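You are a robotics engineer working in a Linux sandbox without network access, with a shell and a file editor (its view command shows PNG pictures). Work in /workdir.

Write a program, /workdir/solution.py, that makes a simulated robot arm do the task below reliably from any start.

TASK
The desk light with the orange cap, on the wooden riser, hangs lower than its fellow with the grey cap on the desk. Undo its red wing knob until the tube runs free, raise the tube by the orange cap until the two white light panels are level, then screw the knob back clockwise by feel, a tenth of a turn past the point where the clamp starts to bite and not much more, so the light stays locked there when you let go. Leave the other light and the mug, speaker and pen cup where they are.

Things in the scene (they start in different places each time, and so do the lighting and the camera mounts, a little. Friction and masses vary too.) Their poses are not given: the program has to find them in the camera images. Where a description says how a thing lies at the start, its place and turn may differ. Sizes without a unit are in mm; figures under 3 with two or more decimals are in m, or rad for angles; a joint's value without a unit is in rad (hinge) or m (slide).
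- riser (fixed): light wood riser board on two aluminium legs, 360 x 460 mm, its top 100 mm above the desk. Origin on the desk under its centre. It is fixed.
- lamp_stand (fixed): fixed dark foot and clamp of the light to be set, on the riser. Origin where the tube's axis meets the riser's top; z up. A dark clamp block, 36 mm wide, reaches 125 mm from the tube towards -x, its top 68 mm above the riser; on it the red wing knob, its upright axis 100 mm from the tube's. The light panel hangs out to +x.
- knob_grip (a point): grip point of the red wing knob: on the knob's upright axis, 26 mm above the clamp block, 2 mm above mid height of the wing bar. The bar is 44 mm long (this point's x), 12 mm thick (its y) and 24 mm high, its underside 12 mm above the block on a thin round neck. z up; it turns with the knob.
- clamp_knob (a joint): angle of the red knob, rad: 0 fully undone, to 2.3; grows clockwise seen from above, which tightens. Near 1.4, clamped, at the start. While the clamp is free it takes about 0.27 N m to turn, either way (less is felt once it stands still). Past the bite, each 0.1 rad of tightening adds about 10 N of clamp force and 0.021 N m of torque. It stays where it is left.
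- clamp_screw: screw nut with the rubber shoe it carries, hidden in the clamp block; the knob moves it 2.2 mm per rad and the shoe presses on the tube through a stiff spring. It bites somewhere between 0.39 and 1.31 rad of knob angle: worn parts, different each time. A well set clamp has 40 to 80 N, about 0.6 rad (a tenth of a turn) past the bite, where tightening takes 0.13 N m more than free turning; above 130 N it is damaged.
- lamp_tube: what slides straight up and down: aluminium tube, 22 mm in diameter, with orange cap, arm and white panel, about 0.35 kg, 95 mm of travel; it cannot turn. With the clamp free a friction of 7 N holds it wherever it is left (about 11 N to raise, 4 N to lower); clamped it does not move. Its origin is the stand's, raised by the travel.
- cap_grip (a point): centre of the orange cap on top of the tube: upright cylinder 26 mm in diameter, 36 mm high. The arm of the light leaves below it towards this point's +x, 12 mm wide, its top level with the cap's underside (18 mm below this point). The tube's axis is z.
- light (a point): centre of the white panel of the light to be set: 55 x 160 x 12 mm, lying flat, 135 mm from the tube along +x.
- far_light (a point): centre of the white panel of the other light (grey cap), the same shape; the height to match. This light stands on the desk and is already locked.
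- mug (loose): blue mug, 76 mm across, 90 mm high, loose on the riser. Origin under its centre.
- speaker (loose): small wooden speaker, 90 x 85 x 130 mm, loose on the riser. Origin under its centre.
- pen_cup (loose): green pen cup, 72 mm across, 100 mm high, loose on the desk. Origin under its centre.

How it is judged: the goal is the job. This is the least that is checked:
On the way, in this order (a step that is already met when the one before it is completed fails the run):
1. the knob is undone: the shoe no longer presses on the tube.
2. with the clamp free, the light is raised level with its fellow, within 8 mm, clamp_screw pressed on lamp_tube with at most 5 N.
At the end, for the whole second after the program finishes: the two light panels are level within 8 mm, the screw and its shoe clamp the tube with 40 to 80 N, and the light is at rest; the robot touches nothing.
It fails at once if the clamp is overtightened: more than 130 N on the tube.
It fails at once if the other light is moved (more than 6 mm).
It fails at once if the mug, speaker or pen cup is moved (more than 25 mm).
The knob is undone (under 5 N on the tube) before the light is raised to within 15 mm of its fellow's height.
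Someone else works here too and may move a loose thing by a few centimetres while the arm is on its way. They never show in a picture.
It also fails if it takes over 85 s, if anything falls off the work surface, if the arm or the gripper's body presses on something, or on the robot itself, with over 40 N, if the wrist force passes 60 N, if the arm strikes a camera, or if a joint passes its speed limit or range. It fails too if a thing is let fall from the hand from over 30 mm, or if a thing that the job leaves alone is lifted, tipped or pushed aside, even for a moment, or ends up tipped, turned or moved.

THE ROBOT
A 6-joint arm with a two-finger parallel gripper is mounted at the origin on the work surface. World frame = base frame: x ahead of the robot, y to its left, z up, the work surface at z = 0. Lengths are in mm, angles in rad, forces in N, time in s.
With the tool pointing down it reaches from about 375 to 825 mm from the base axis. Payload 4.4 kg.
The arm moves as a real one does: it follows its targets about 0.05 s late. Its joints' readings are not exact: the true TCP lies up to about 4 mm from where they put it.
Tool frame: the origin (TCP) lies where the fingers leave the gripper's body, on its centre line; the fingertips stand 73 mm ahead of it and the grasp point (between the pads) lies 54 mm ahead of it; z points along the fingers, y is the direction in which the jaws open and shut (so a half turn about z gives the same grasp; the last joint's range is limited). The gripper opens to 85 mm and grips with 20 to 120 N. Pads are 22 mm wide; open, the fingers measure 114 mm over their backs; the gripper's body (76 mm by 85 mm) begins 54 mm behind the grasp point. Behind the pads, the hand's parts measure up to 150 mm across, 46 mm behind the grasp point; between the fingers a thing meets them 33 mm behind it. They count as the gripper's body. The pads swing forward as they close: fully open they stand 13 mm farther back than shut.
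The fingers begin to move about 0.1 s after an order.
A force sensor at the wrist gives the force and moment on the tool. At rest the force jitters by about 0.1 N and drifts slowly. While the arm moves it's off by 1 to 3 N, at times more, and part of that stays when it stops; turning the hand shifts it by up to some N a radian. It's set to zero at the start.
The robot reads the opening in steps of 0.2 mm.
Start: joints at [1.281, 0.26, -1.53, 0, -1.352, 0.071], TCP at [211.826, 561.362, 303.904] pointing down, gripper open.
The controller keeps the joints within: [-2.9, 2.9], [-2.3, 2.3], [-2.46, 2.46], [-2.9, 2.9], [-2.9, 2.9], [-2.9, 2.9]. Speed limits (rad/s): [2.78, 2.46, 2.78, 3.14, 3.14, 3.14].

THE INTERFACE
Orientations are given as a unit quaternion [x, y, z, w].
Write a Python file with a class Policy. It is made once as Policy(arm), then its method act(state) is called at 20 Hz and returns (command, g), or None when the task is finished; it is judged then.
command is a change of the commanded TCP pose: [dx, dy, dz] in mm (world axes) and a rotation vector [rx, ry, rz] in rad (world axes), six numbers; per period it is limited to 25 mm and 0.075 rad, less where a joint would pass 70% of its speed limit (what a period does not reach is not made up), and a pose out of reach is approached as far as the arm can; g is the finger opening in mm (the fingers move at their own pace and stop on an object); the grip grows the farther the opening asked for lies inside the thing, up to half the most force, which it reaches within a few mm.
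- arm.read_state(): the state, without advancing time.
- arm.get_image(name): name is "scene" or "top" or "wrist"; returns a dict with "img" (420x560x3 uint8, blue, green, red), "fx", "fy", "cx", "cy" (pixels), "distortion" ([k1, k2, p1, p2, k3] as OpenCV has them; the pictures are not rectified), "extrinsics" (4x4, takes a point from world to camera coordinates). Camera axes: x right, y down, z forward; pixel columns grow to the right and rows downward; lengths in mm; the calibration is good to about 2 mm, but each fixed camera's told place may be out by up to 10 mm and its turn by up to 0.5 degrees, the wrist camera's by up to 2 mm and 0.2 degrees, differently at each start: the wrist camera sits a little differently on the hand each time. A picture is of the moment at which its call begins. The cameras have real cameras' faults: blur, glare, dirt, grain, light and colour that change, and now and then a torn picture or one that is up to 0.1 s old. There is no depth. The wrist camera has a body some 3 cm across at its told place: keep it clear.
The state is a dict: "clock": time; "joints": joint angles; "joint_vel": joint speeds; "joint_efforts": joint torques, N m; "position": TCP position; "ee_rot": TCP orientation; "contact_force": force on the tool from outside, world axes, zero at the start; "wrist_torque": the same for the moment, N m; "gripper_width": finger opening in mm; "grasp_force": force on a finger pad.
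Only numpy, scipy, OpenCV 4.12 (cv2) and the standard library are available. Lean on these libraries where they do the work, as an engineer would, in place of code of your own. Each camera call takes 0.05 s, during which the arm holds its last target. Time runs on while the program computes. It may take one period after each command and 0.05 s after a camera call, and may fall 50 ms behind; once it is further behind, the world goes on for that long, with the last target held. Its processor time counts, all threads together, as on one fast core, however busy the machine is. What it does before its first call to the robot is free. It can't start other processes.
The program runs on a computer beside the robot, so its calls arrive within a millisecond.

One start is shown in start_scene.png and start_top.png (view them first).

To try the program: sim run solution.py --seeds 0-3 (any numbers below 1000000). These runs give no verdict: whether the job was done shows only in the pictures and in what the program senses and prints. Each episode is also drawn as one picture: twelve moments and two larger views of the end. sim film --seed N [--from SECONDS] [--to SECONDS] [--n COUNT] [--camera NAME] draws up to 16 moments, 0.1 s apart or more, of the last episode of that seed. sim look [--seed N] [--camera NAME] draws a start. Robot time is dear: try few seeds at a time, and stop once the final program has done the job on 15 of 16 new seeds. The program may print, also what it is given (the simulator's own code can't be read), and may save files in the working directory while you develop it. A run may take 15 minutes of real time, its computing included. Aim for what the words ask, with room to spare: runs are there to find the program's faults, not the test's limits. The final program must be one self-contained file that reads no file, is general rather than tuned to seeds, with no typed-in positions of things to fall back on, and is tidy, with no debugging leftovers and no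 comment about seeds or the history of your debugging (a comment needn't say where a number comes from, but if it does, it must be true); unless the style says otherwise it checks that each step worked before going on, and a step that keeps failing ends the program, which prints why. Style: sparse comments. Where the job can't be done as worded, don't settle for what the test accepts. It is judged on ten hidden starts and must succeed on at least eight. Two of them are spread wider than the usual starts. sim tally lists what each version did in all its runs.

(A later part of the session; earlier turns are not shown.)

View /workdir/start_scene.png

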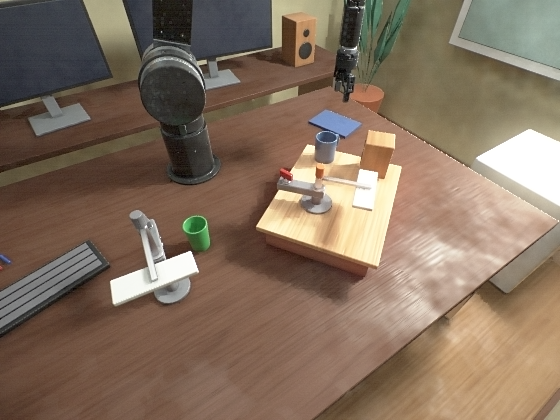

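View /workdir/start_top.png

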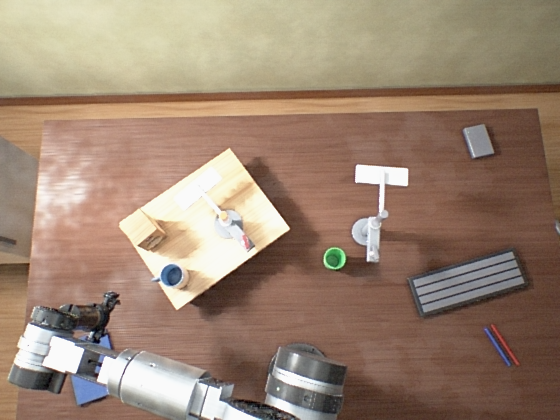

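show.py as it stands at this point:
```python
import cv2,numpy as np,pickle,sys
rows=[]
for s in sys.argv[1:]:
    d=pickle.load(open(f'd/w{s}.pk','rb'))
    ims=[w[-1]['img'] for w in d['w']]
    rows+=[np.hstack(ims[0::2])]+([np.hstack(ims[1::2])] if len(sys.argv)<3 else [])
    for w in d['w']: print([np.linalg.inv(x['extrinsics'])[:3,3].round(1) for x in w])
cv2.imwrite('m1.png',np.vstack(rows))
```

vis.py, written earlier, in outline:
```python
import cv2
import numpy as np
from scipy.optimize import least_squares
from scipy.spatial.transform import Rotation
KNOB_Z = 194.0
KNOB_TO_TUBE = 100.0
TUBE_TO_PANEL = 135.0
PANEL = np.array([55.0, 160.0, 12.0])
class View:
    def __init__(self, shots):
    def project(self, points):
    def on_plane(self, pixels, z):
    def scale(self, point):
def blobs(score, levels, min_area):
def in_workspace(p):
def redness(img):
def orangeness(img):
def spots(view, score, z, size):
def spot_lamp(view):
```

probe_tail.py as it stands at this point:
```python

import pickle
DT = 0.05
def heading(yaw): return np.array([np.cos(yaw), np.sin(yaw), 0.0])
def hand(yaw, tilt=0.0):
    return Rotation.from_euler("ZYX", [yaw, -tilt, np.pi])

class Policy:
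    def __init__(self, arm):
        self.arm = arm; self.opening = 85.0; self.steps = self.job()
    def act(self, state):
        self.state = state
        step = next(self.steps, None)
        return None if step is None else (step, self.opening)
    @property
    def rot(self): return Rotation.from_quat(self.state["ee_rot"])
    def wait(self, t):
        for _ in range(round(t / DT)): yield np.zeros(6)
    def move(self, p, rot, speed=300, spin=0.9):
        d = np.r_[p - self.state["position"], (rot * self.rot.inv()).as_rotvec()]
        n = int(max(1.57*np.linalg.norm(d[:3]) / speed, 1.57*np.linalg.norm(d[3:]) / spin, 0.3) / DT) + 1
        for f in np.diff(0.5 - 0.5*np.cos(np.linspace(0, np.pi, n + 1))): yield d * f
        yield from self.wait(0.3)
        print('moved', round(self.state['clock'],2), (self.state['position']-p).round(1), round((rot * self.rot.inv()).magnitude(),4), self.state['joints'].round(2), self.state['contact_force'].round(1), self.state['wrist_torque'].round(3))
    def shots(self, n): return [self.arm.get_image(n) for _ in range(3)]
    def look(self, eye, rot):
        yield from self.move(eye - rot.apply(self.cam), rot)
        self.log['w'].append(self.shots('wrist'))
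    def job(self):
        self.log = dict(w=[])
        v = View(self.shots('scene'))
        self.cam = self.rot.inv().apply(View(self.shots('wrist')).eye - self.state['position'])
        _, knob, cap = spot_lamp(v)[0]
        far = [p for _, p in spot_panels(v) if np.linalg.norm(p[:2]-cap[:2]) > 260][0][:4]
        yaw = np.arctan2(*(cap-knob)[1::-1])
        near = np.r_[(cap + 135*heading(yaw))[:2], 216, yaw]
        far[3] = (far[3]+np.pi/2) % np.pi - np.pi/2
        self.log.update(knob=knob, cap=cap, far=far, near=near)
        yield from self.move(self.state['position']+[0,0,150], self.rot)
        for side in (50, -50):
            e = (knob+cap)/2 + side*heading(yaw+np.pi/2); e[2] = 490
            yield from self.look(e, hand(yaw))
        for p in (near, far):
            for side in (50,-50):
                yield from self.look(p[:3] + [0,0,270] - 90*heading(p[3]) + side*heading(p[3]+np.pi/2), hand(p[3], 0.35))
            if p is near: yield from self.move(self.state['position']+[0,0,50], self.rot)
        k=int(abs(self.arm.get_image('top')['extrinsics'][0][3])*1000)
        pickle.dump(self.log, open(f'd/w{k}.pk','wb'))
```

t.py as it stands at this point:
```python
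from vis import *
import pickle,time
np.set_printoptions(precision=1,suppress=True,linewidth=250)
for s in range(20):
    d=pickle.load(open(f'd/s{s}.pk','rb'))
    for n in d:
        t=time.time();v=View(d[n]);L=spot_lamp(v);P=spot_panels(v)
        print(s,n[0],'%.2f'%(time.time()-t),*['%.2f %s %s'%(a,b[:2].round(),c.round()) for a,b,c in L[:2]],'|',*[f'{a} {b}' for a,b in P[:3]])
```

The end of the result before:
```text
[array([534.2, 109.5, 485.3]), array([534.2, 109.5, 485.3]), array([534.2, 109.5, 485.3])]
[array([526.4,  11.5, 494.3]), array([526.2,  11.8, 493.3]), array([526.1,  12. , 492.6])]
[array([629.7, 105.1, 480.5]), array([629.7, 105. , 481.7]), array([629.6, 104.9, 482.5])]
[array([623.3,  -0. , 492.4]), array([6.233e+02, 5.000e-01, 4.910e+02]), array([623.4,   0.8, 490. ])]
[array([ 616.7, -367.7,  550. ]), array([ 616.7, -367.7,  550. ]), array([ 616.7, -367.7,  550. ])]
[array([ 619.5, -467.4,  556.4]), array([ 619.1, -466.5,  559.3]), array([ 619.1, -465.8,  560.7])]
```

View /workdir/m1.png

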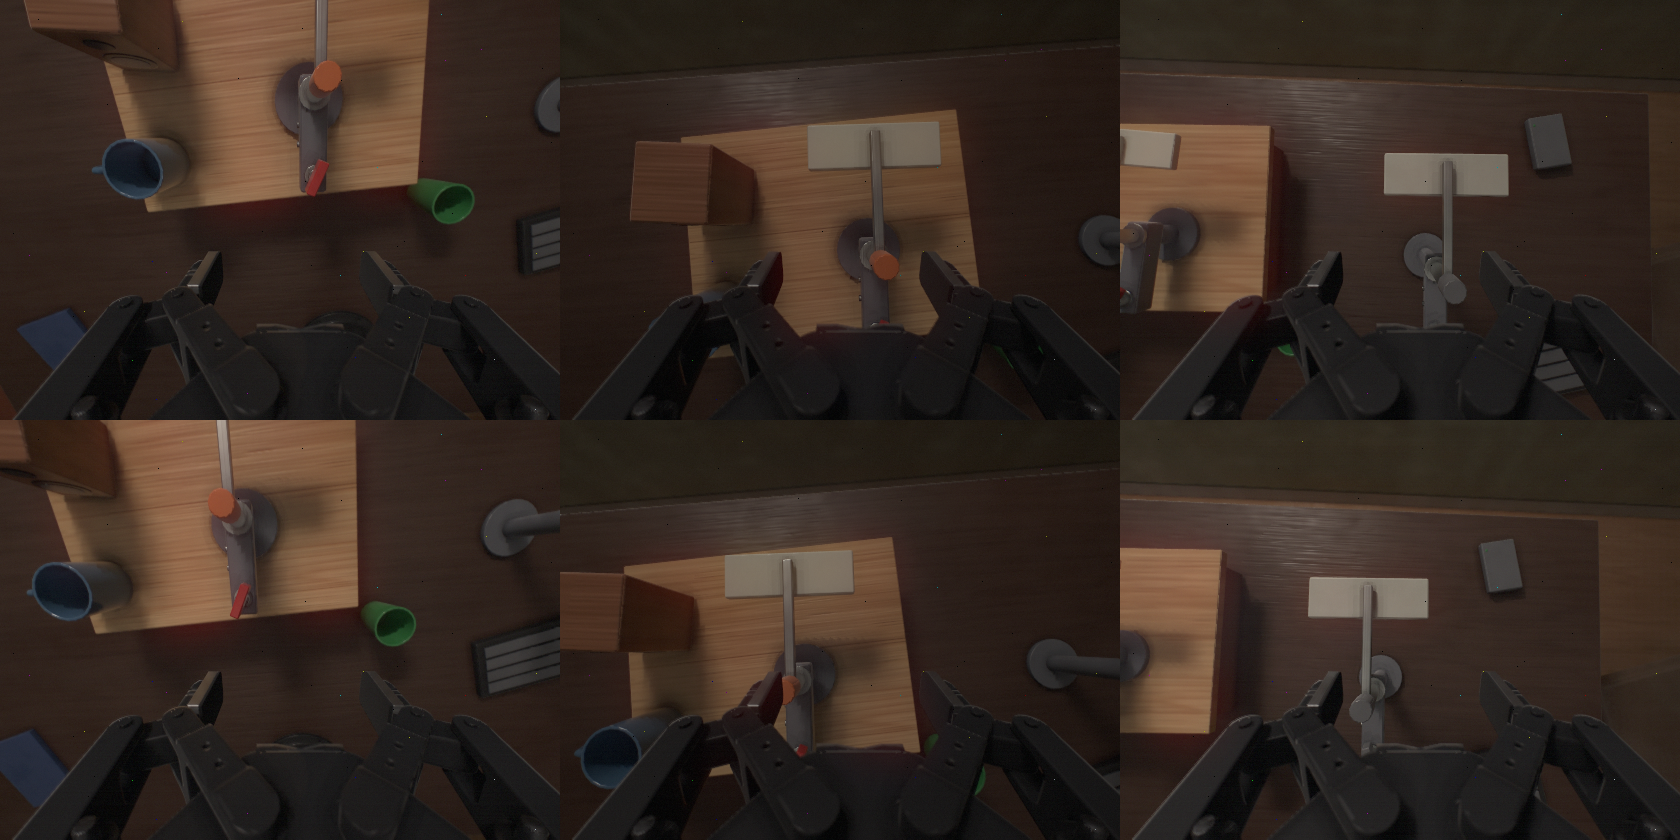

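```bash
cd /workdir; python3 - <<'E'
s=open('probe_tail.py').read()
s=s.replace("""        step = next(self.steps, None)
""","""        if not hasattr(self,'cp'): self.cp=state['position'].copy(); self.cr=self.rot; self.tr=[]
        step = next(self.steps, None)
        if step is not None:
            self.cp=self.cp+step[:3]; self.cr=Rotation.from_rotvec(step[3:])*self.cr
        self.tr.append(np.r_[state['clock'],state['position']-self.cp,(self.rot*self.cr.inv()).as_rotvec()*100,state['contact_force'],state['wrist_torque'],state['joint_vel']])
""")
s=s.replace("""p - self.state["position"], (rot * self.rot.inv()).as_rotvec()]""","""p - self.cp, (rot * self.cr.inv()).as_rotvec()]""")
s=s.replace("self.wait(0.3)","self.wait(0.8)").replace("self.log = dict(w=[])","self.log = dict(w=[],tr=self.tr)")
open('probe_tail.py','w').write(s)
E
cat vis.py probe_tail.py > probe.py; sim run probe.py --seeds 5,8,9,11,18; cat > ren.sh <<'E'
awk '/^seed/{sub(":","",$2); system("[ -f d/w"$6".pk ] && mv d/w"$6".pk d/w"$2".pk")}' p.log
E
sh ren.sh; python3 show.py 5 8 9 11 18 >/dev/null; python3 -c "
import pickle,numpy as np
np.set_printoptions(precision=2,suppress=True,linewidth=200,threshold=100000)
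t=np.array(pickle.load(open('d/w5.pk','rb'))['tr']);print(t[10:140:2])"
```

View /workdir/m1.png

```text
seed 5: ran (17.56 s, 0.06 s of it while the program computed)
  peaks (forces smoothed over 0.04 s; joint_speed as a share of its limit): {'wrist_N': 2.35, 'joint_speed': 0.4}
  printed:
    moved 1.96 [0.1 0.3 0.5] 0.0009 [ 1.28  0.23 -1.27  0.   -1.64  0.07] [-0.1 -0.1 -0. ] [-0.013  0.006 -0.004]
    moved 6.06 [ 0.2  0.  -0.3] 0.002 [ 0.63  0.05 -1.54 -0.   -1.56  1.31] [ 0.6 -0.3 -0.2] [-0.034 -0.024 -0.019]
    moved 7.56 [ 1.3  0.6 -7. ] 0.0168 [ 0.57 -0.19 -1.78 -0.   -1.57  1.25] [ 0.7 -0.5  0. ] [-0.011 -0.017 -0.018]
    moved 9.36 [0.5 0.5 5.3] 0.0086 [ 0.59  0.07 -1.63 -0.34 -1.34  1.33] [ 0.5 -0.1 -0. ] [ 0.133  0.162 -0.008]
    moved 10.86 [ 0.7  0.6 -7.5] 0.0164 [ 0.52 -0.16 -1.87 -0.34 -1.32  1.26] [ 0.4 -0.  -0.2] [ 0.137  0.159 -0.013]
    moved 12.11 [ 0.2 -0.1  0.9] 0.0019 [ 0.52 -0.17 -1.78 -0.33 -1.42  1.23] [ 0.6 -0.1  0.1] [ 0.12   0.148 -0.014]
    moved 14.56 [-0.1 -0.2  0.1] 0.0009 [-0.26 -0.16 -1.7   0.02 -1.26 -0.05] [ 0.2 -0.2  0.1] [ 0.041  0.226 -0.007]
    moved 16.06 [0.2 0.4 1.3] 0.0025 [-0.47 -0.1  -1.63  0.09 -1.27 -0.28] [ 0.1 -0.4  0.1] [ 0.029  0.22  -0.01 ]
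seed 8: ran (16.97 s, 0.07 s of it while the program computed)
  peaks (forces smoothed over 0.04 s; joint_speed as a share of its limit): {'wrist_N': 2.27, 'joint_speed': 0.26}
  printed:
    moved 1.97 [0.1 0.3 0.5] 0.0009 [ 1.28  0.23 -1.27  0.   -1.64  0.07] [0.1 0.2 0.1] [ 0.005  0.015 -0.   ]
    moved 5.07 [ 0.2 -0.2 -0.6] 0.0019 [ 0.49 -0.11 -1.69  0.   -1.56  0.34] [-0.2  0.7  0. ] [-0.009  0.002 -0.01 ]
    moved 6.57 [0.3 0.5 0.5] 0.0013 [ 0.28 -0.15 -1.73  0.   -1.56  0.13] [ 0.1  0.5 -0. ] [-0.006 -0.001 -0.013]
    moved 8.37 [-0.1  0.2  0.7] 0.0011 [ 0.48 -0.04 -1.73 -0.12 -1.13  0.36] [-0.4  0.6 -0.5] [-0.036  0.238 -0.004]
    moved 9.87 [-0.   0.2  0.1] 0.0004 [ 0.28 -0.08 -1.75 -0.05 -1.12  0.14] [-0.3  0.7 -0.1] [-0.048  0.23  -0.02 ]
    moved 11.12 [0.1 0.5 0.8] 0.0017 [ 0.28 -0.09 -1.66 -0.05 -1.22  0.13] [ 0.1  0.7 -0.2] [-0.048  0.228 -0.007]
    moved 13.97 [-0.  -0.2 -0.3] 0.0009 [-0.44  0.02 -1.51  0.09 -1.27 -0.25] [-0.1  0.8 -0.2] [0.054 0.213 0.002]
    moved 15.47 [-0.1  0.4  2.6] 0.0041 [-0.61  0.13 -1.39  0.14 -1.3  -0.43] [-0.1  0.9 -0. ] [ 0.05   0.242 -0.01 ]
seed 9: ran (17.16 s, 0.06 s of it while the program computed)
  peaks (forces smoothed over 0.04 s; joint_speed as a share of its limit): {'wrist_N': 2.29, 'joint_speed': 0.25}
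  printed:
    moved 1.96 [0.1 0.3 0.5] 0.0009 [ 1.28  0.23 -1.27  0.   -1.64  0.07] [ 0.   0.  -0.3] [-0.013 -0.    -0.018]
    moved 4.46 [-0.1 -0.4  0.1] 0.0011 [ 0.76 -0.12 -1.71  0.   -1.56  0.51] [-0.2  0.1 -0.1] [-0.005 -0.004  0.018]
    moved 5.96 [0.2 0.1 0. ] 0.0012 [ 0.56 -0.21 -1.78 -0.   -1.57  0.31] [-0.2 -0.5 -0.2] [-0.018  0.003  0.006]
    moved 7.76 [0.  0.1 1.2] 0.002 [ 0.74 -0.06 -1.75 -0.18 -1.14  0.53] [-0.2 -0.2 -0.2] [-0.069  0.232  0.011]
    moved 9.26 [0.3 0.3 0.4] 0.0007 [ 0.54 -0.14 -1.82 -0.11 -1.13  0.32] [-0.1 -0.3 -0.1] [-0.07   0.223  0.018]
    moved 10.51 [0.1 0.5 0.8] 0.0017 [ 0.55 -0.15 -1.72 -0.11 -1.23  0.31] [-0.4 -0.2 -0.1] [-0.077  0.226 -0.003]
    moved 14.16 [-0.   0.1 -0.6] 0.0015 [-0.52 -0.07 -1.6   0.06 -1.26 -0.18] [-0.5 -0.3 -0.2] [0.066 0.216 0.002]
    moved 15.66 [0.1 0.3 1.8] 0.0032 [-0.71  0.02 -1.5   0.13 -1.29 -0.38] [-0.4 -0.3  0. ] [ 0.086  0.211 -0.003]
seed 11: ran (17.71 s, 0.06 s of it while the program computed)
  peaks (forces smoothed over 0.04 s; joint_speed as a share of its limit): {'wrist_N': 2.5, 'joint_speed': 0.32}
  printed:
    moved 1.96 [0.1 0.3 0.5] 0.001 [ 1.28  0.23 -1.27  0.   -1.64  0.07] [ 0.  -0.2  0.1] [-0.004  0.009 -0.008]
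    moved 5.31 [ 0.2 -0.   0.4] 0.0014 [ 0.93 -0.13 -1.71 -0.   -1.56  1.17] [-0.2 -0.   0.1] [-0.008  0.003 -0.002]
    moved 6.81 [ 1.   1.  -5.5] 0.0152 [ 0.83 -0.35 -1.91 -0.   -1.6   1.06] [-0.2  0.5  0. ] [ 0.008 -0.015  0.025]
    moved 8.61 [0.1 0.8 4.6] 0.008 [ 0.88 -0.1  -1.8  -0.33 -1.29  1.18] [-0.4  0.  -0.2] [ 0.036  0.23  -0.007]
    moved 10.11 [ 0.9  0.4 -6.3] 0.0144 [ 0.77 -0.31 -2.   -0.31 -1.29  1.06] [-0.4  0.3  0.1] [0.05  0.217 0.019]
    moved 11.36 [0.  0.5 0.2] 0.0002 [ 0.77 -0.31 -1.9  -0.3  -1.39  1.03] [-0.3  0.4  0.1] [0.061 0.21  0.007]
    moved 14.71 [ 0.1  0.  -0.1] 0.0006 [-0.41 -0.02 -1.55  0.15 -1.3  -0.44] [-0.5  0.  -0.1] [-0.002  0.234  0.001]
    moved 16.21 [-0.6  0.7  5.5] 0.0084 [-0.57  0.12 -1.39  0.2  -1.34 -0.61] [-0.2  0.   0.1] [-0.015  0.245  0.009]
seed 18: ran (17.2 s, 0.05 s of it while the program computed)
  peaks (forces smoothed over 0.04 s; joint_speed as a share of its limit): {'wrist_N': 2.46, 'joint_speed': 0.35}
  printed:
    moved 1.95 [0.1 0.3 0.4] 0.0009 [ 1.28  0.23 -1.27  0.   -1.64  0.07] [-0.  -0.1 -0. ] [-0.006  0.004 -0.032]
    moved 5.25 [ 0.2 -0.2  0.9] 0.0019 [ 0.74 -0.07 -1.66 -0.   -1.56  0.94] [ 0.4 -0.  -0.1] [-0.001 -0.003  0.001]
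    moved 6.75 [ 0.9  0.6 -4.3] 0.0109 [ 0.6  -0.25 -1.82 -0.   -1.58  0.8 ] [0.5 0.2 0.2] [ 0.015 -0.004 -0.004]
    moved 8.55 [0.1 1.1 4.2] 0.0071 [ 0.7  -0.03 -1.73 -0.29 -1.23  0.97] [0.6 0.1 0.1] [ 0.033  0.211 -0.014]
    moved 10.05 [ 0.6  0.5 -4.9] 0.01 [ 0.55 -0.2  -1.89 -0.26 -1.21  0.82] [0.3 0.1 0.3] [ 0.062  0.225 -0.034]
    moved 11.3 [-0.   0.5  0.9] 0.0018 [ 0.55 -0.2  -1.8  -0.25 -1.3   0.79] [0.5 0.  0.2] [ 0.055  0.214 -0.012]
    moved 14.2 [0.2 0.3 1.3] 0.0023 [-0.38  0.04 -1.48  0.19 -1.33 -0.59] [ 0.5 -0.2  0.1] [-0.04   0.216 -0.012]
    moved 15.7 [-1.   0.8  7.7] 0.0113 [-0.53  0.21 -1.28  0.23 -1.38 -0.73] [0.5 0.1 0. ] [-0.054  0.236 -0.02 ]
seed 5 drawn, picture: /workdir/pics/film_32_5.png
seed 8 drawn, picture: /workdir/pics/film_32_8.png
seed 9 drawn, picture: /workdir/pics/film_32_9.png
seed 11 drawn, picture: /workdir/pics/film_32_11.png
seed 18 drawn, picture: /workdir/pics/film_32_18.png
5 run
[[  0.86  -0.36  -1.18 -29.69  -0.49   0.15  -0.     1.01   0.65  -0.94  -0.    -0.02   0.01  -0.    -0.07   0.54   0.    -0.55   0.  ]
 [  0.96  -0.11  -0.35 -20.79   0.01  -0.     0.    -0.71   1.09   0.78  -0.01  -0.02   0.     0.    -0.01   0.51   0.    -0.47  -0.  ]
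 [  1.06   0.16   0.55  -9.     0.5   -0.15  -0.    -1.55   0.91   0.66  -0.    -0.02  -0.01  -0.    -0.     0.37   0.    -0.31  -0.  ]
 [  1.16   0.35   1.18   3.28   1.    -0.3   -0.    -0.17   0.11   2.04  -0.02  -0.01   0.01  -0.    -0.     0.15   0.    -0.11  -0.  ]
 [  1.26   0.37   1.21   5.35   1.04  -0.31  -0.     0.25  -0.07   0.02  -0.02   0.     0.01   0.     0.     0.    -0.    -0.     0.  ]
 [  1.36   0.35   1.2    4.81   0.92  -0.27  -0.     0.03  -0.05  -0.31  -0.    -0.03   0.01  -0.     0.01  -0.     0.    -0.     0.  ]
 [  1.46   0.35   1.15   3.51   0.67  -0.2   -0.     0.22  -0.16   0.08  -0.    -0.     0.01  -0.     0.02  -0.01   0.    -0.     0.  ]
 [  1.56   0.22   0.74   1.64   0.33  -0.1   -0.     0.27  -0.01  -0.46  -0.    -0.01   0.01  -0.     0.01  -0.02   0.    -0.     0.  ]
 [  1.66   0.11   0.44   0.59   0.13  -0.04  -0.     0.12   0.19   0.    -0.02  -0.     0.01   0.     0.    -0.01  -0.    -0.    -0.  ]
 [  1.76   0.1    0.36   0.44   0.1   -0.02  -0.    -0.    -0.07   0.14  -0.02   0.01   0.01   0.    -0.    -0.     0.     0.     0.  ]
 [  1.86   0.1    0.35   0.44   0.09  -0.03   0.     0.06   0.02  -0.08  -0.     0.     0.01   0.    -0.     0.     0.    -0.    -0.  ]
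 [  1.96  -0.04   0.5    0.47   0.09  -0.02   0.1   -0.1   -0.09  -0.01  -0.01   0.01  -0.     0.    -0.    -0.     0.     0.    -0.  ]
 [  2.06  -1.13   1.76   0.59   0.08  -0.02   0.96   0.22   0.14   0.37  -0.    -0.     0.01  -0.     0.    -0.    -0.    -0.     0.  ]
 [  2.16  -3.36   3.65  -0.32  -0.14   0.05   1.95   0.11   0.2    0.43   0.02   0.01   0.01  -0.01   0.    -0.05   0.     0.     0.09]
 [  2.26  -4.82   4.9   -2.86  -0.71   0.23   2.77  -0.5   -0.01  -0.26   0.02   0.01   0.01  -0.07  -0.02  -0.08  -0.    -0.     0.16]
 [  2.36  -5.35   5.18  -3.92  -1.1    0.37   3.38  -0.93   0.1   -0.11   0.01  -0.    -0.01  -0.1   -0.09  -0.1    0.     0.     0.22]
 [  2.46  -5.86   5.04  -2.25  -1.06   0.37   3.96  -0.86  -0.88   0.39  -0.01   0.02   0.01  -0.12  -0.14  -0.12   0.     0.04   0.27]
 [  2.56  -6.27   6.27   0.52  -0.38   0.14   4.57   0.72  -0.46  -0.2    0.     0.     0.01  -0.13  -0.15  -0.14   0.     0.04   0.32]
 [  2.66  -7.12   6.94   2.31  -0.13   0.05   5.21   0.23   0.45   0.42   0.01  -0.01   0.    -0.15  -0.14  -0.16  -0.     0.03   0.37]
 [  2.76  -7.98   7.84   2.62  -0.09   0.04   5.83   0.38  -0.14  -0.31   0.01   0.01   0.01  -0.18  -0.13  -0.17   0.     0.04   0.41]
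 [  2.86  -8.75   8.72   2.34  -0.15   0.07   6.4   -0.62   0.23  -0.16   0.01   0.     0.    -0.2   -0.14  -0.18   0.     0.04   0.45]
 [  2.96  -9.44   9.49   2.14  -0.2    0.09   6.9    1.05  -0.45   0.2    0.01  -0.01  -0.01  -0.22  -0.14  -0.19   0.     0.04   0.49]
 [  3.06 -10.07  10.14   2.2   -0.2    0.1    7.35   0.19  -0.49   0.06   0.01  -0.03   0.    -0.24  -0.15  -0.19  -0.     0.04   0.52]
 [  3.16 -10.62  10.66   2.45  -0.17   0.09   7.72   0.24  -1.68   0.82   0.01  -0.     0.    -0.26  -0.15  -0.19  -0.     0.04   0.54]
 [  3.26 -11.05  11.07   2.63  -0.15   0.08   8.02  -0.71   0.05   1.75   0.     0.     0.    -0.28  -0.14  -0.18   0.     0.04   0.56]
 [  3.36 -11.42  11.37   2.73  -0.14   0.08   8.25   0.66   0.92   0.44   0.01  -0.01  -0.01  -0.29  -0.13  -0.17  -0.     0.04   0.57]
 [  3.46 -11.69  11.57   2.8   -0.13   0.08   8.4   -1.83  -0.39  -0.19  -0.    -0.01   0.    -0.3   -0.12  -0.16  -0.     0.03   0.58]
 [  3.56 -11.85  11.67   2.84  -0.13   0.09   8.47   0.87  -0.78   0.4   -0.    -0.02  -0.02  -0.31  -0.11  -0.14  -0.     0.04   0.58]
 [  3.66 -11.9   11.64   2.87  -0.12   0.09   8.47  -0.1    0.62  -1.03  -0.01  -0.02  -0.01  -0.32  -0.09  -0.13  -0.     0.03   0.58]
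 [  3.76 -11.85  11.48   2.84  -0.12   0.09   8.39   0.68  -0.61  -0.24  -0.01  -0.03  -0.01  -0.32  -0.08  -0.11  -0.     0.03   0.57]
 [  3.86 -11.7   11.23   2.82  -0.12   0.1    8.22   1.55  -0.41  -0.82  -0.01  -0.01  -0.02  -0.32  -0.06  -0.09  -0.     0.03   0.56]
 [  3.96 -11.44  10.87   2.78  -0.12   0.11   7.98   0.85  -0.1   -0.02  -0.01  -0.02  -0.01  -0.32  -0.04  -0.07  -0.     0.03   0.54]
 [  4.06 -11.08  10.4    2.7   -0.12   0.12   7.67   0.86   0.03   1.16  -0.03  -0.02   0.01  -0.31  -0.03  -0.06  -0.     0.03   0.52]
 [  4.16 -10.62   9.83   2.58  -0.13   0.13   7.29   0.03  -0.34  -0.61  -0.03  -0.03   0.    -0.3   -0.01  -0.04   0.     0.03   0.5 ]
 [  4.26 -10.06   9.16   2.45  -0.13   0.14   6.84   1.34   1.04   0.56  -0.01  -0.04  -0.01  -0.28  -0.    -0.03   0.     0.02   0.47]
 [  4.36  -9.44   8.38   2.53  -0.11   0.12   6.32   1.65  -0.05   0.61  -0.    -0.03  -0.01  -0.26  -0.    -0.01   0.     0.02   0.44]
 [  4.46  -8.8    7.44   3.12  -0.02   0.03   5.75   0.89   1.12   0.59   0.    -0.03  -0.01  -0.24  -0.    -0.     0.     0.02   0.4 ]
 [  4.56  -8.15   6.4    3.99   0.1   -0.11   5.13   0.28   0.09  -0.07  -0.01  -0.03  -0.02  -0.22   0.    -0.    -0.     0.02   0.36]
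 [  4.66  -7.57   5.18   4.83   0.21  -0.25   4.46   1.29  -0.2   -0.37  -0.03  -0.04  -0.03  -0.19   0.    -0.     0.     0.02   0.32]
 [  4.76  -6.98   3.87   5.32   0.29  -0.36   3.74   0.26   0.61   0.21  -0.03  -0.02  -0.    -0.17   0.02  -0.    -0.     0.03   0.28]
 [  4.86  -6.     2.94   3.94   0.21  -0.27   3.01  -0.25   0.53   0.57  -0.02  -0.02  -0.02  -0.14   0.06   0.     0.     0.02   0.23]
 [  4.96  -4.94   2.07   0.86  -0.08   0.12   2.27  -0.08   0.17  -0.3   -0.01  -0.03  -0.    -0.1    0.07   0.    -0.     0.02   0.18]
 [  5.06  -3.87   1.12  -2.24  -0.38   0.53   1.51   0.51   0.11  -0.14  -0.01  -0.04  -0.01  -0.08   0.05   0.     0.     0.01   0.13]
 [  5.16  -2.39   0.4   -3.01  -0.43   0.6    0.73   1.35  -0.44   0.18  -0.01  -0.04  -0.01  -0.04   0.02   0.03  -0.     0.01   0.07]
 [  5.26  -0.73   0.01  -1.51  -0.23   0.33   0.06   0.91  -0.5    0.1   -0.03  -0.04  -0.02  -0.01   0.     0.03   0.     0.     0.02]
 [  5.36  -0.14   0.28  -0.51  -0.1    0.16  -0.04   0.5   -0.    -0.08  -0.02  -0.02  -0.02  -0.     0.     0.01   0.     0.     0.  ]
 [  5.46  -0.06   0.32  -0.41  -0.09   0.13  -0.04   0.56  -0.17  -0.08  -0.03  -0.03  -0.01  -0.     0.     0.     0.     0.    -0.  ]
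 [  5.56  -0.06   0.33  -0.41  -0.08   0.13  -0.04   0.71  -0.38  -0.08  -0.03  -0.04  -0.04   0.     0.     0.    -0.     0.     0.  ]
 [  5.66   0.1    0.12  -0.35  -0.16   0.08  -0.04   0.46  -0.53  -0.31  -0.04  -0.03  -0.01   0.    -0.    -0.    -0.02   0.    -0.  ]
 [  5.76   0.2    0.01  -0.32  -0.2    0.04  -0.04   0.47  -0.51  -0.25  -0.03  -0.03  -0.02  -0.     0.    -0.     0.     0.    -0.  ]
 [  5.86   0.22   0.    -0.31  -0.19   0.04  -0.04   0.51  -0.47   0.08  -0.02  -0.03  -0.01  -0.     0.    -0.    -0.    -0.    -0.  ]
 [  5.96   0.21   0.01  -0.31  -0.2    0.04  -0.04   0.47  -0.17  -0.13  -0.05  -0.02  -0.02   0.    -0.     0.     0.    -0.    -0.  ]
 [  6.06   1.48   1.6   -0.33  -0.19   0.04  -0.04   0.6   -0.33  -0.23  -0.03  -0.02  -0.02  -0.    -0.     0.    -0.    -0.     0.  ]
 [  6.31  10.92  13.29   0.6   -0.07  -0.12  -0.06   0.65   0.49  -0.54   0.02  -0.05  -0.02  -0.01  -0.09  -0.04  -0.     0.01   0.  ]
 [  6.41  21.63  25.67   1.47   0.04  -0.28   0.07   2.09   0.6    0.22   0.08  -0.11  -0.01  -0.1   -0.43  -0.46  -0.    -0.    -0.11]
 [  6.51  23.46  27.58  -0.38  -0.15  -0.02   0.08   2.3   -0.94  -1.29   0.01  -0.07  -0.02  -0.17  -0.75  -0.75   0.    -0.    -0.16]
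 [  6.61  17.73  20.67   0.89   0.26  -0.63  -0.03   0.41  -0.24  -1.34  -0.06   0.    -0.03  -0.17  -0.82  -0.67  -0.     0.    -0.16]
 [  6.71   7.28   8.17   6.1    1.05  -1.83  -0.2   -0.99  -1.39   0.57  -0.12   0.05  -0.02  -0.12  -0.57  -0.38   0.    -0.06  -0.1 ]
 [  6.81   0.26   0.02  11.26   1.61  -2.72  -0.28  -0.79  -1.33   0.56  -0.11   0.06  -0.02  -0.01  -0.11  -0.03   0.    -0.04  -0.02]
 [  6.91   0.15  -0.15   8.38   1.13  -1.98  -0.2    0.47  -0.14  -0.09  -0.03  -0.01  -0.01   0.     0.18   0.     0.    -0.02  -0.01]
 [  7.01   1.09   0.45  -0.5   -0.06  -0.15  -0.15   0.99  -0.17  -0.38  -0.02  -0.03  -0.01   0.     0.19   0.    -0.    -0.01  -0.  ]
 [  7.11   1.61   0.8   -6.17  -0.82   1.02  -0.12   0.18  -0.34  -0.6   -0.01  -0.04  -0.02  -0.     0.06  -0.    -0.    -0.01  -0.  ]
 [  7.21   1.53   0.74  -7.03  -0.97   1.25  -0.09   0.19  -0.37   0.06  -0.03  -0.04  -0.03   0.     0.    -0.     0.    -0.01  -0.  ]
 [  7.31   1.42   0.66  -7.03  -1.     1.29  -0.08   0.4   -0.54  -0.06  -0.01  -0.04  -0.01  -0.    -0.     0.    -0.    -0.     0.  ]
 [  7.41   1.35   0.64  -7.02  -1.01   1.31  -0.07   0.42  -0.51  -0.01  -0.02  -0.03  -0.02  -0.    -0.    -0.    -0.    -0.    -0.  ]]
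```

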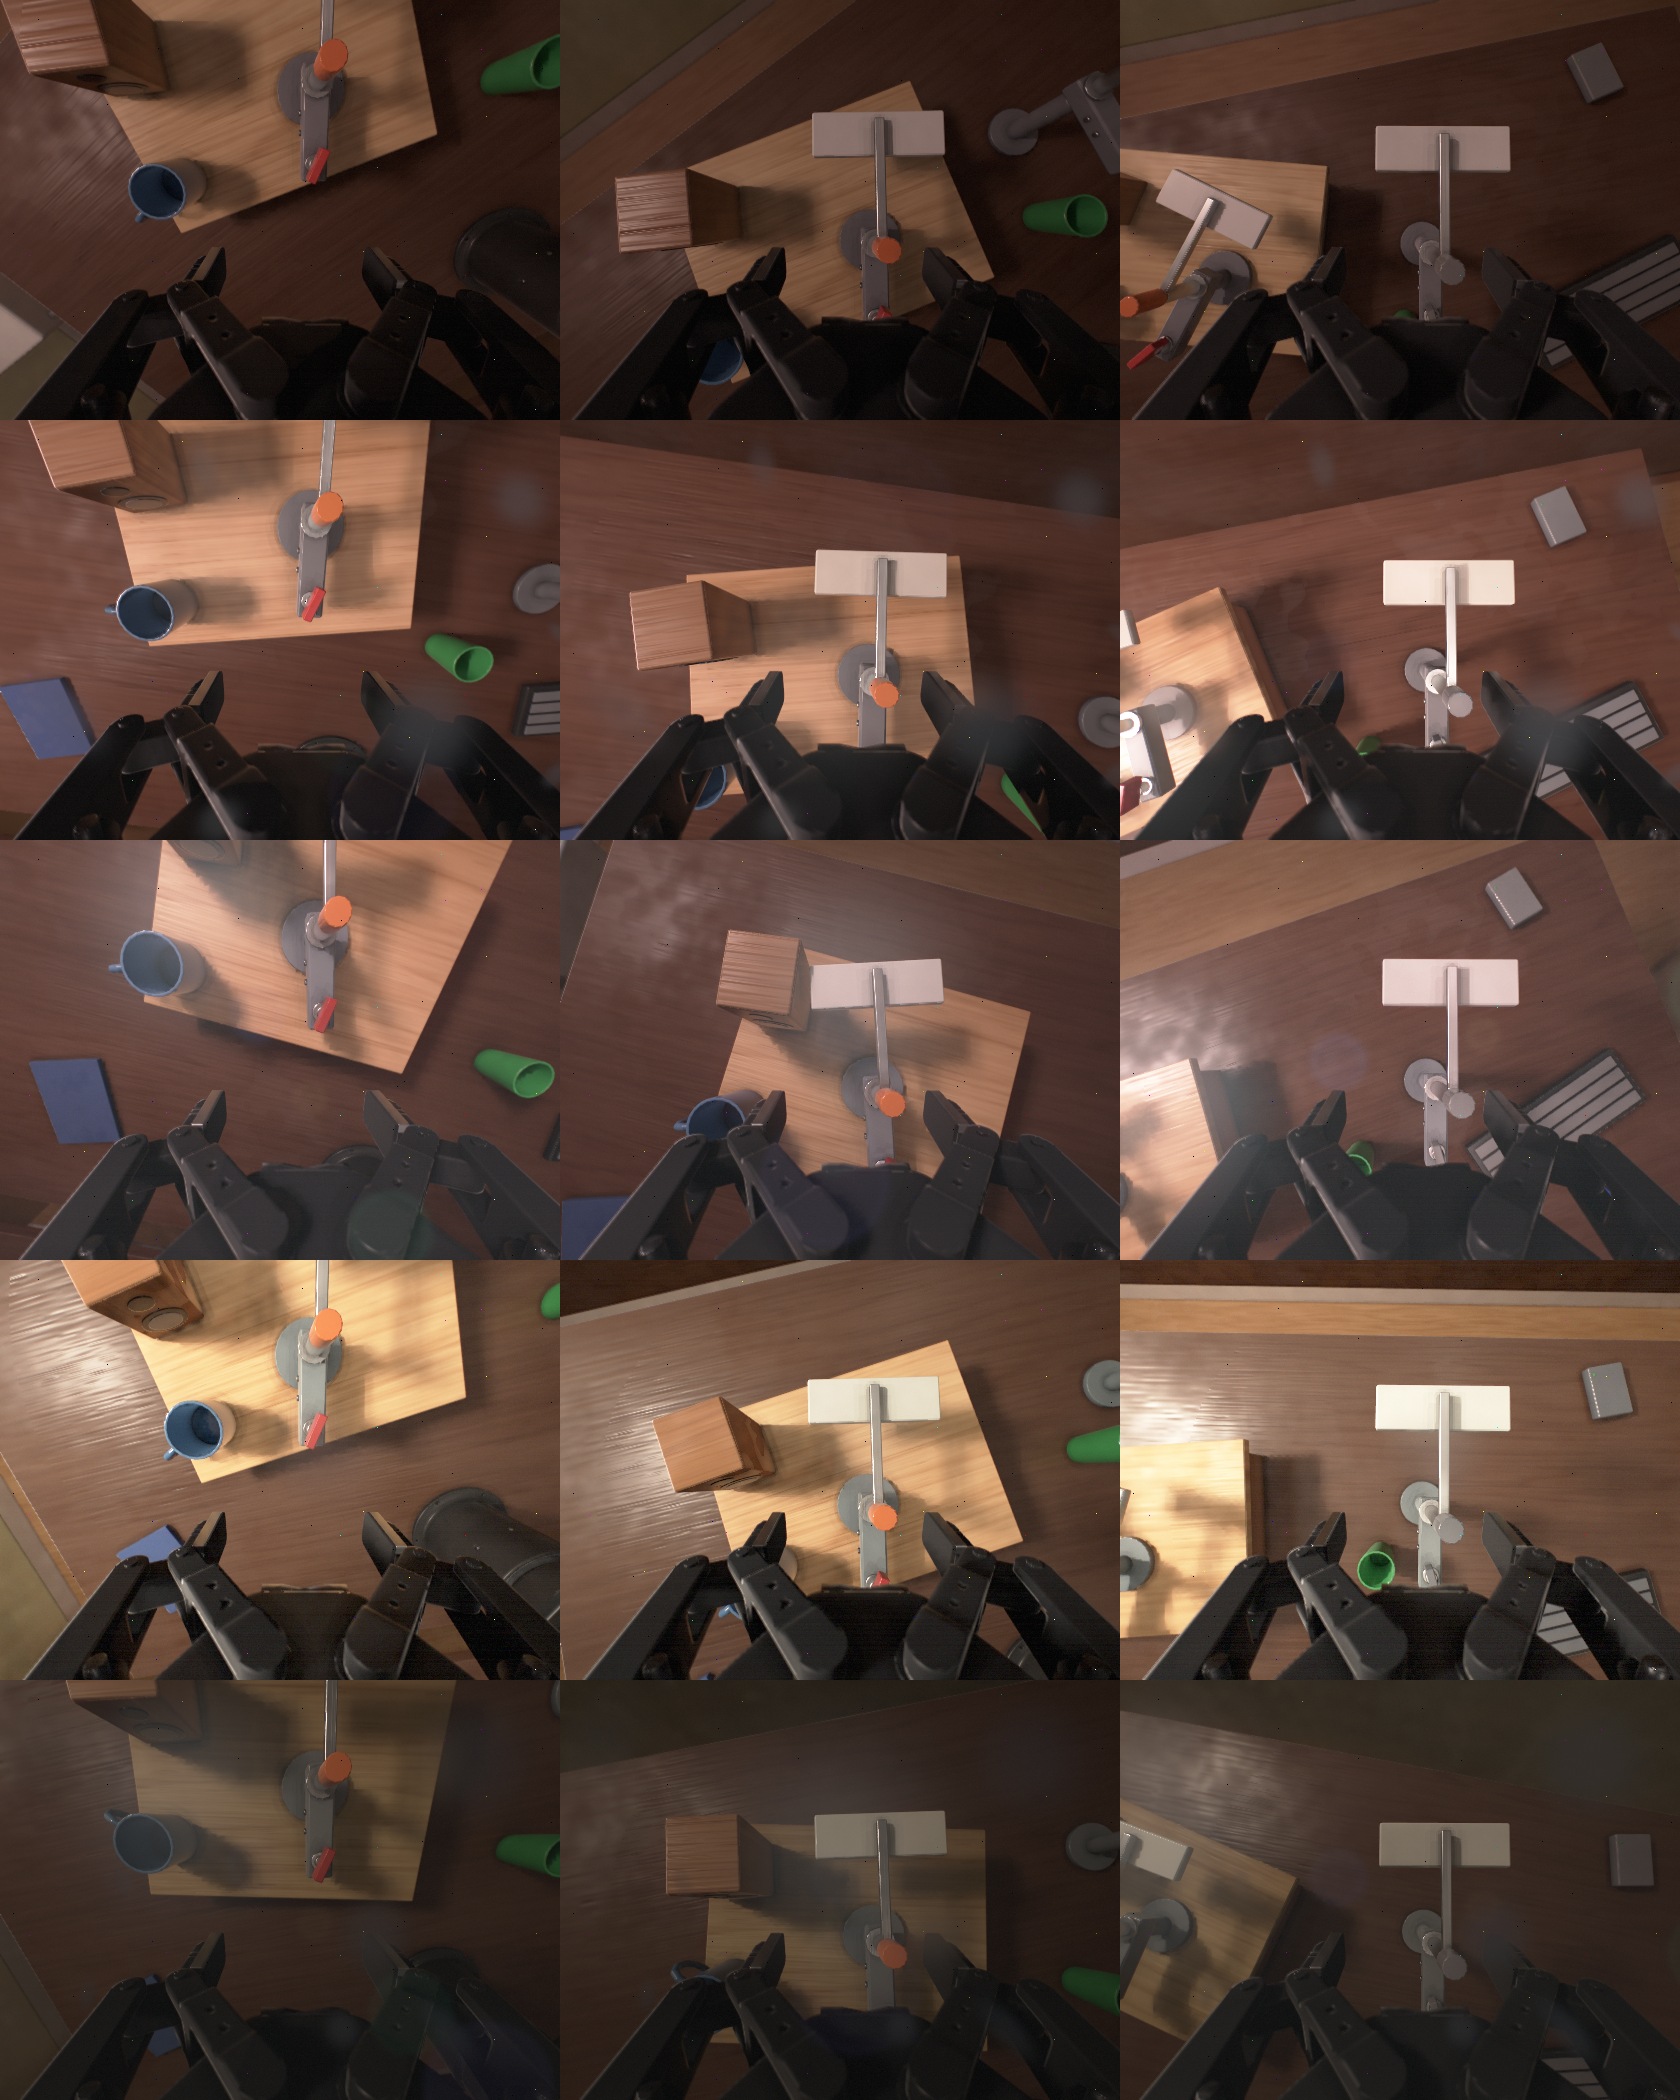

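```bash
cd /workdir; cat >> vis.py <<'E'


def heading(yaw):
    return np.array([np.cos(yaw), np.sin(yaw), 0.0])


def placed(points, pose):
    c, s = np.cos(pose[3]), np.sin(pose[3])
    return points @ np.array([[c, s, 0], [-s, c, 0], [0, 0, 1]]) + pose[:3]


def box(size):
    return np.array([(x, y, z) for x in (-0.5, 0.5) for y in (-0.5, 0.5) for z in (-1, 0)]) * size


BAR = box(np.array([44.0, 12.0, 24.0]))
CAP = np.array([13 * heading(a) + [0, 0, z] for a in np.linspace(0, 2 * np.pi, 32, endpoint=False) for z in (-36, 0)])


def silhouette(body):
    """Edges of a convex body's outline in a view."""
    def edges(view, pose):
        hull = cv2.convexHull(view.project(placed(body, pose)).astype(np.float32), returnPoints=False)[:, 0]
        return zip(body[hull], body[np.roll(hull, -1)])
    return edges


def panel_edges(view, pose):
    """The ends and the outer edge of a panel's top; the inner edge merges with the side below it."""
    x, y = PANEL[:2] / 2
    return np.array([[(3 - x, y, 0), (x - 3, y, 0)], [(3 - x, -y, 0), (x - 3, -y, 0)], [(x, 3 - y, 0), (x, y - 3, 0)]])


def find_edges(view, score, edges, pose, reach):
    """Search across the model's edges for the steepest fall of the score."""
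    points, normals = [], []
    centre = view.project(pose[:3])[0]
    for a, b in edges(view, pose):
        pa, pb = view.project(placed(np.array([a, b]), pose))
        length = np.linalg.norm(pb - pa)
        n = int(np.clip(length / 2, 1, 24))
        normal = np.array([pb[1] - pa[1], pa[0] - pb[0]]) / max(length, 1e-6)
        points += [a + (b - a) * (i + 0.5) / n for i in range(n)]
        normals += [normal * np.sign(normal @ (pa - centre))] * n
    points, normals = np.array(points), np.array(normals)
    pixels = view.project(placed(points, pose))
    steps = np.arange(-reach, reach + 0.1, 0.25)
    grid = (pixels[:, None] + normals[:, None] * steps[:, None]).astype(np.float32)
    sample = lambda g: cv2.remap(score, g[..., 0], g[..., 1], cv2.INTER_CUBIC, borderMode=cv2.BORDER_REPLICATE)
    half = (0.7 * normals[:, None]).astype(np.float32)
    fall = sample(grid - half) - sample(grid + half)
    peak = fall.max(axis=1)
    weight = np.maximum(fall - 0.6 * peak[:, None], 1e-9) * (np.abs(steps - steps[fall.argmax(axis=1)][:, None]) < 1.6)
    offset = weight @ steps / weight.sum(axis=1)
    seen = peak > max(0.25 * np.median(peak), 0)
    return points[seen], normals[seen], (pixels + normals * offset[:, None])[seen], len(points)


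def fit_pose(views, score, edges, guess, slack, reaches):
    """Fit [x, y, top z, yaw] to the edges in the views; also returns the share of the edges that agree."""
    scores = [score(cv2.GaussianBlur(v.img, (0, 0), 0.6)) for v in views]
    guess = np.array(guess, float)
    pose = guess.copy()
    for reach in reaches:
        found = [find_edges(v, s, edges, pose, reach) for v, s in zip(views, scores)]

        def misses(p):
            return np.concatenate([np.sum((v.project(placed(f[0], p)) - f[2]) * f[1], axis=1) for v, f in zip(views, found)])

        pose = least_squares(lambda p: np.r_[misses(p), (p - guess) / slack], pose, loss="soft_l1" if reach > 4 else "cauchy",
                             f_scale=0.15 * reach, x_scale=[1, 1, 1, 0.02], max_nfev=15).x
    return pose, np.sum(np.abs(misses(pose)) < 1.2) / sum(f[3] for f in found)


def whiteness(img):
    return img.min(axis=2)
def warmth(img):
    b, g, r = cv2.split(img)
    return r - 1.4*g
E
cat > t.py <<'E'
from vis import *
import pickle,time,sys
np.set_printoptions(precision=2,suppress=True,linewidth=250)
tiles=[]
def tile(v,edges,pose,w=60,h=40):
    c=v.project(pose[:3])[0]; k=240/(2*w)*1.5
    im=cv2.warpAffine(v.img,np.array([[k,0,180-k*c[0]],[0,k,120-k*c[1]]]),(360,240),flags=cv2.INTER_CUBIC)
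    im=np.clip(im*230/np.percentile(im,99),0,255).astype('uint8')
    for a,b in edges(v,pose):
        p=((v.project(placed(np.array([a,b]),pose))-c)*k+[180,120])*16
        cv2.line(im,tuple(p[0].astype(int)),tuple(p[1].astype(int)),(0,255,0),1,cv2.LINE_AA,4)
    return im
for s in (1,5,8,9,11,18):
    d=pickle.load(open(f'd/w{s}.pk','rb'))
    V=[View(w) for w in d['w']]
    t=time.time()
    L=spot_lamp(V[0]); print(s,*['%.2f %s %s'%(a,b[:2].round(),c.round()) for a,b,c in L[:3]])
    _,k,c=L[0]; yaw=np.arctan2(*(c-k)[1::-1])
    kp,q=fit_pose(V[:2],warmth,silhouette(BAR),[*k[:2],204,yaw-.3],[30,30,.01,1],(8,5,3,2));print(' knob',kp,q)
    cp,q=fit_pose(V[:2],warmth,silhouette(CAP),[*c[:2],c[2]+10,0],[30,30,30,.001],(8,5,3,2));print(' cap',cp,q)
    yaw=np.arctan2(*(cp-kp)[1::-1]); print(' dist',np.linalg.norm((cp-kp)[:2]),'bar',kp[3]-yaw,'yaw',yaw)
    n,q=fit_pose(V[2:4],whiteness,panel_edges,np.r_[cp[:3]+135*heading(yaw)-[0,0,46],yaw],[30,30,30,1],(8,5,3,2));print(' near',n,q,'cap-panel',cp[2]-n[2],np.linalg.norm((cp-n)[:2]),[fit_pose([v],whiteness,panel_edges,n,[30,30,30,1],(3,2))[0][2].round(1) for v in V[2:4]])
    P=spot_panels(V[4]);print(' ',P[:2])
    g=P[0][1];g=np.r_[V[4].eye+(g[:3]-V[4].eye)*160/g[4],(g[3]+np.pi/2)%np.pi-np.pi/2]
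    f,q=fit_pose(V[4:6],whiteness,panel_edges,g,[30,30,30,1],(8,5,3,2));print(' far',f,q,[fit_pose([v],whiteness,panel_edges,f,[30,30,30,1],(3,2))[0][2].round(1) for v in V[4:6]],time.time()-t)
    tiles.append(np.hstack([tile(V[0],silhouette(BAR),kp,35),tile(V[1],silhouette(CAP),cp,35),tile(V[2],panel_edges,n,80),tile(V[5],panel_edges,f,80)]))
cv2.imwrite('m1.png',np.vstack(tiles))
E
python3 t.py
```

View /workdir/m1.png

```text
1 0.18 [493.  61.] [585.  60. 224.] 0.09 [454. -38.] [357. -57. 263.] 0.08 [450. 149.] [530. 103. 281.]
 knob [481.54  66.98 204.    -0.47] 0.7802197802197802
 cap [581.62  62.96 249.73   0.  ] 0.8452380952380952
 dist 100.1637347022613 bar -0.43160013064451064 yaw -0.04015304500683277
 near [717.46  56.13 203.3   -0.05] 0.6666666666666666 cap-panel 46.43030839991829 136.01378131279006 [np.float64(203.6), np.float64(200.1)]
  [(9, array([ 675.43, -418.32,  280.  ,    0.03,  143.12]))]
 far [ 681.44 -423.98  250.76    0.03] 1.0 [np.float64(250.2), np.float64(250.3)] 0.26631832122802734
5 0.15 [469. 211.] [543. 158. 224.] 0.15 [457. 232.] [538. 174. 275.] 0.09 [554. 131.] [517. 228. 224.]
 knob [471.13 206.02 204.    -1.14] 0.35714285714285715
 cap [542.1  160.88 257.31   0.  ] 0.8043478260869565
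 dist 84.10938810361543 bar -0.5768404533374397 yaw -0.5664609215444839
 near [648.63  78.32 212.94  -0.66] 1.0 cap-panel 44.36944025929654 134.78180795084342 [np.float64(212.5), np.float64(211.0)]
  [(10, array([ 645.74, -247.86,  280.  ,    2.93,  157.25])), (4, array([634.16,  27.95, 280.  ,   2.48, 126.07]))]
 far [ 647.33 -249.15  274.93   -0.21] 1.0 [np.float64(275.6), np.float64(274.0)] 0.2515251636505127
8 0.19 [474. 151.] [564. 166. 224.] 0.19 [450. 158.] [552. 174. 281.] 0.08 [157. 486.] [236. 427. 269.]
 knob [462.33 155.17 204.    -0.31] 0.6966292134831461
 cap [561.53 167.44 250.03   0.  ] 0.975609756097561
 dist 99.95021483946581 bar -0.4346625278374773 yaw 0.12310844821667585
 near [694.95 184.06 205.23   0.12] 1.0 cap-panel 44.799603038361255 134.45960744891588 [np.float64(205.3), np.float64(203.8)]
  [(10, array([ 657.85, -351.59,  280.  ,    2.94,  153.02]))]
 far [ 661.86 -354.94  266.84   -0.2 ] 1.0 [np.float64(267.8), np.float64(265.8)] 0.24352550506591797
9 0.17 [422. 252.] [511. 282. 224.] 0.16 [398. 255.] [495. 290. 281.] 0.13 [422. 252.] [382. 161. 224.]
 knob [410.15 254.29 204.    -0.15] 0.7032967032967034
 cap [505.27 284.82 253.98  -0.  ] 0.9302325581395349
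 dist 99.90623962895982 bar -0.46542514326665585 yaw 0.3105599202740596
 near [633.63 325.34 208.14   0.31] 1.0 cap-panel 45.838579014768584 134.5986067952125 [np.float64(207.6), np.float64(206.7)]
  [(11, array([ 613.  , -408.92,  280.  ,    2.8 ,  159.74]))]
 far [ 614.26 -409.63  278.39   -0.35] 1.0 [np.float64(279.2), np.float64(276.5)] 0.25969791412353516
11 0.19 [348. 296.] [440. 277. 224.] 0.07 [437. 281.] [463. 389. 281.] 0.07 [456. 261.] [389. 332. 281.]
 knob [338.75 303.48 204.    -0.65] 0.6593406593406593
 cap [436.27 283.36 257.94  -0.  ] 0.9
 dist 99.56991522733524 bar -0.4486615959210811 yaw -0.20350361062279365
 near [568.63 255.17 209.99  -0.21] 1.0 cap-panel 47.95229888844608 135.32863579416755 [np.float64(209.4), np.float64(208.4)]
  [(10, array([ 683.8 , -276.63,  280.  ,    0.01,  156.56]))]
 far [ 685.36 -278.    273.78    0.01] 1.0 [np.float64(274.3), np.float64(272.0)] 0.2569715976715088
18 0.19 [390. 251.] [493. 238. 281.] 0.18 [408. 239.] [501. 224. 224.] 0.11 [390. 251.] [324. 175. 281.]
 knob [399.6  245.68 204.    -0.61] 0.9325842696629213
 cap [495.62 236.45 278.74   0.  ] 0.43023255813953487
 dist 96.46077575198164 bar -0.5143280182463849 yaw -0.09574841550485687
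 near [623.23 218.64 232.04  -0.17] 0.6716417910447762 cap-panel 46.69779649177002 128.84579460248722 [np.float64(232.1), np.float64(232.8)]
  [(6, array([ 696.76, -238.19,  280.  ,    0.18,  152.73]))]
 far [ 700.22 -240.19  266.6     0.19] 0.9919354838709677 [np.float64(267.0), np.float64(265.0)] 0.2607705593109131
```

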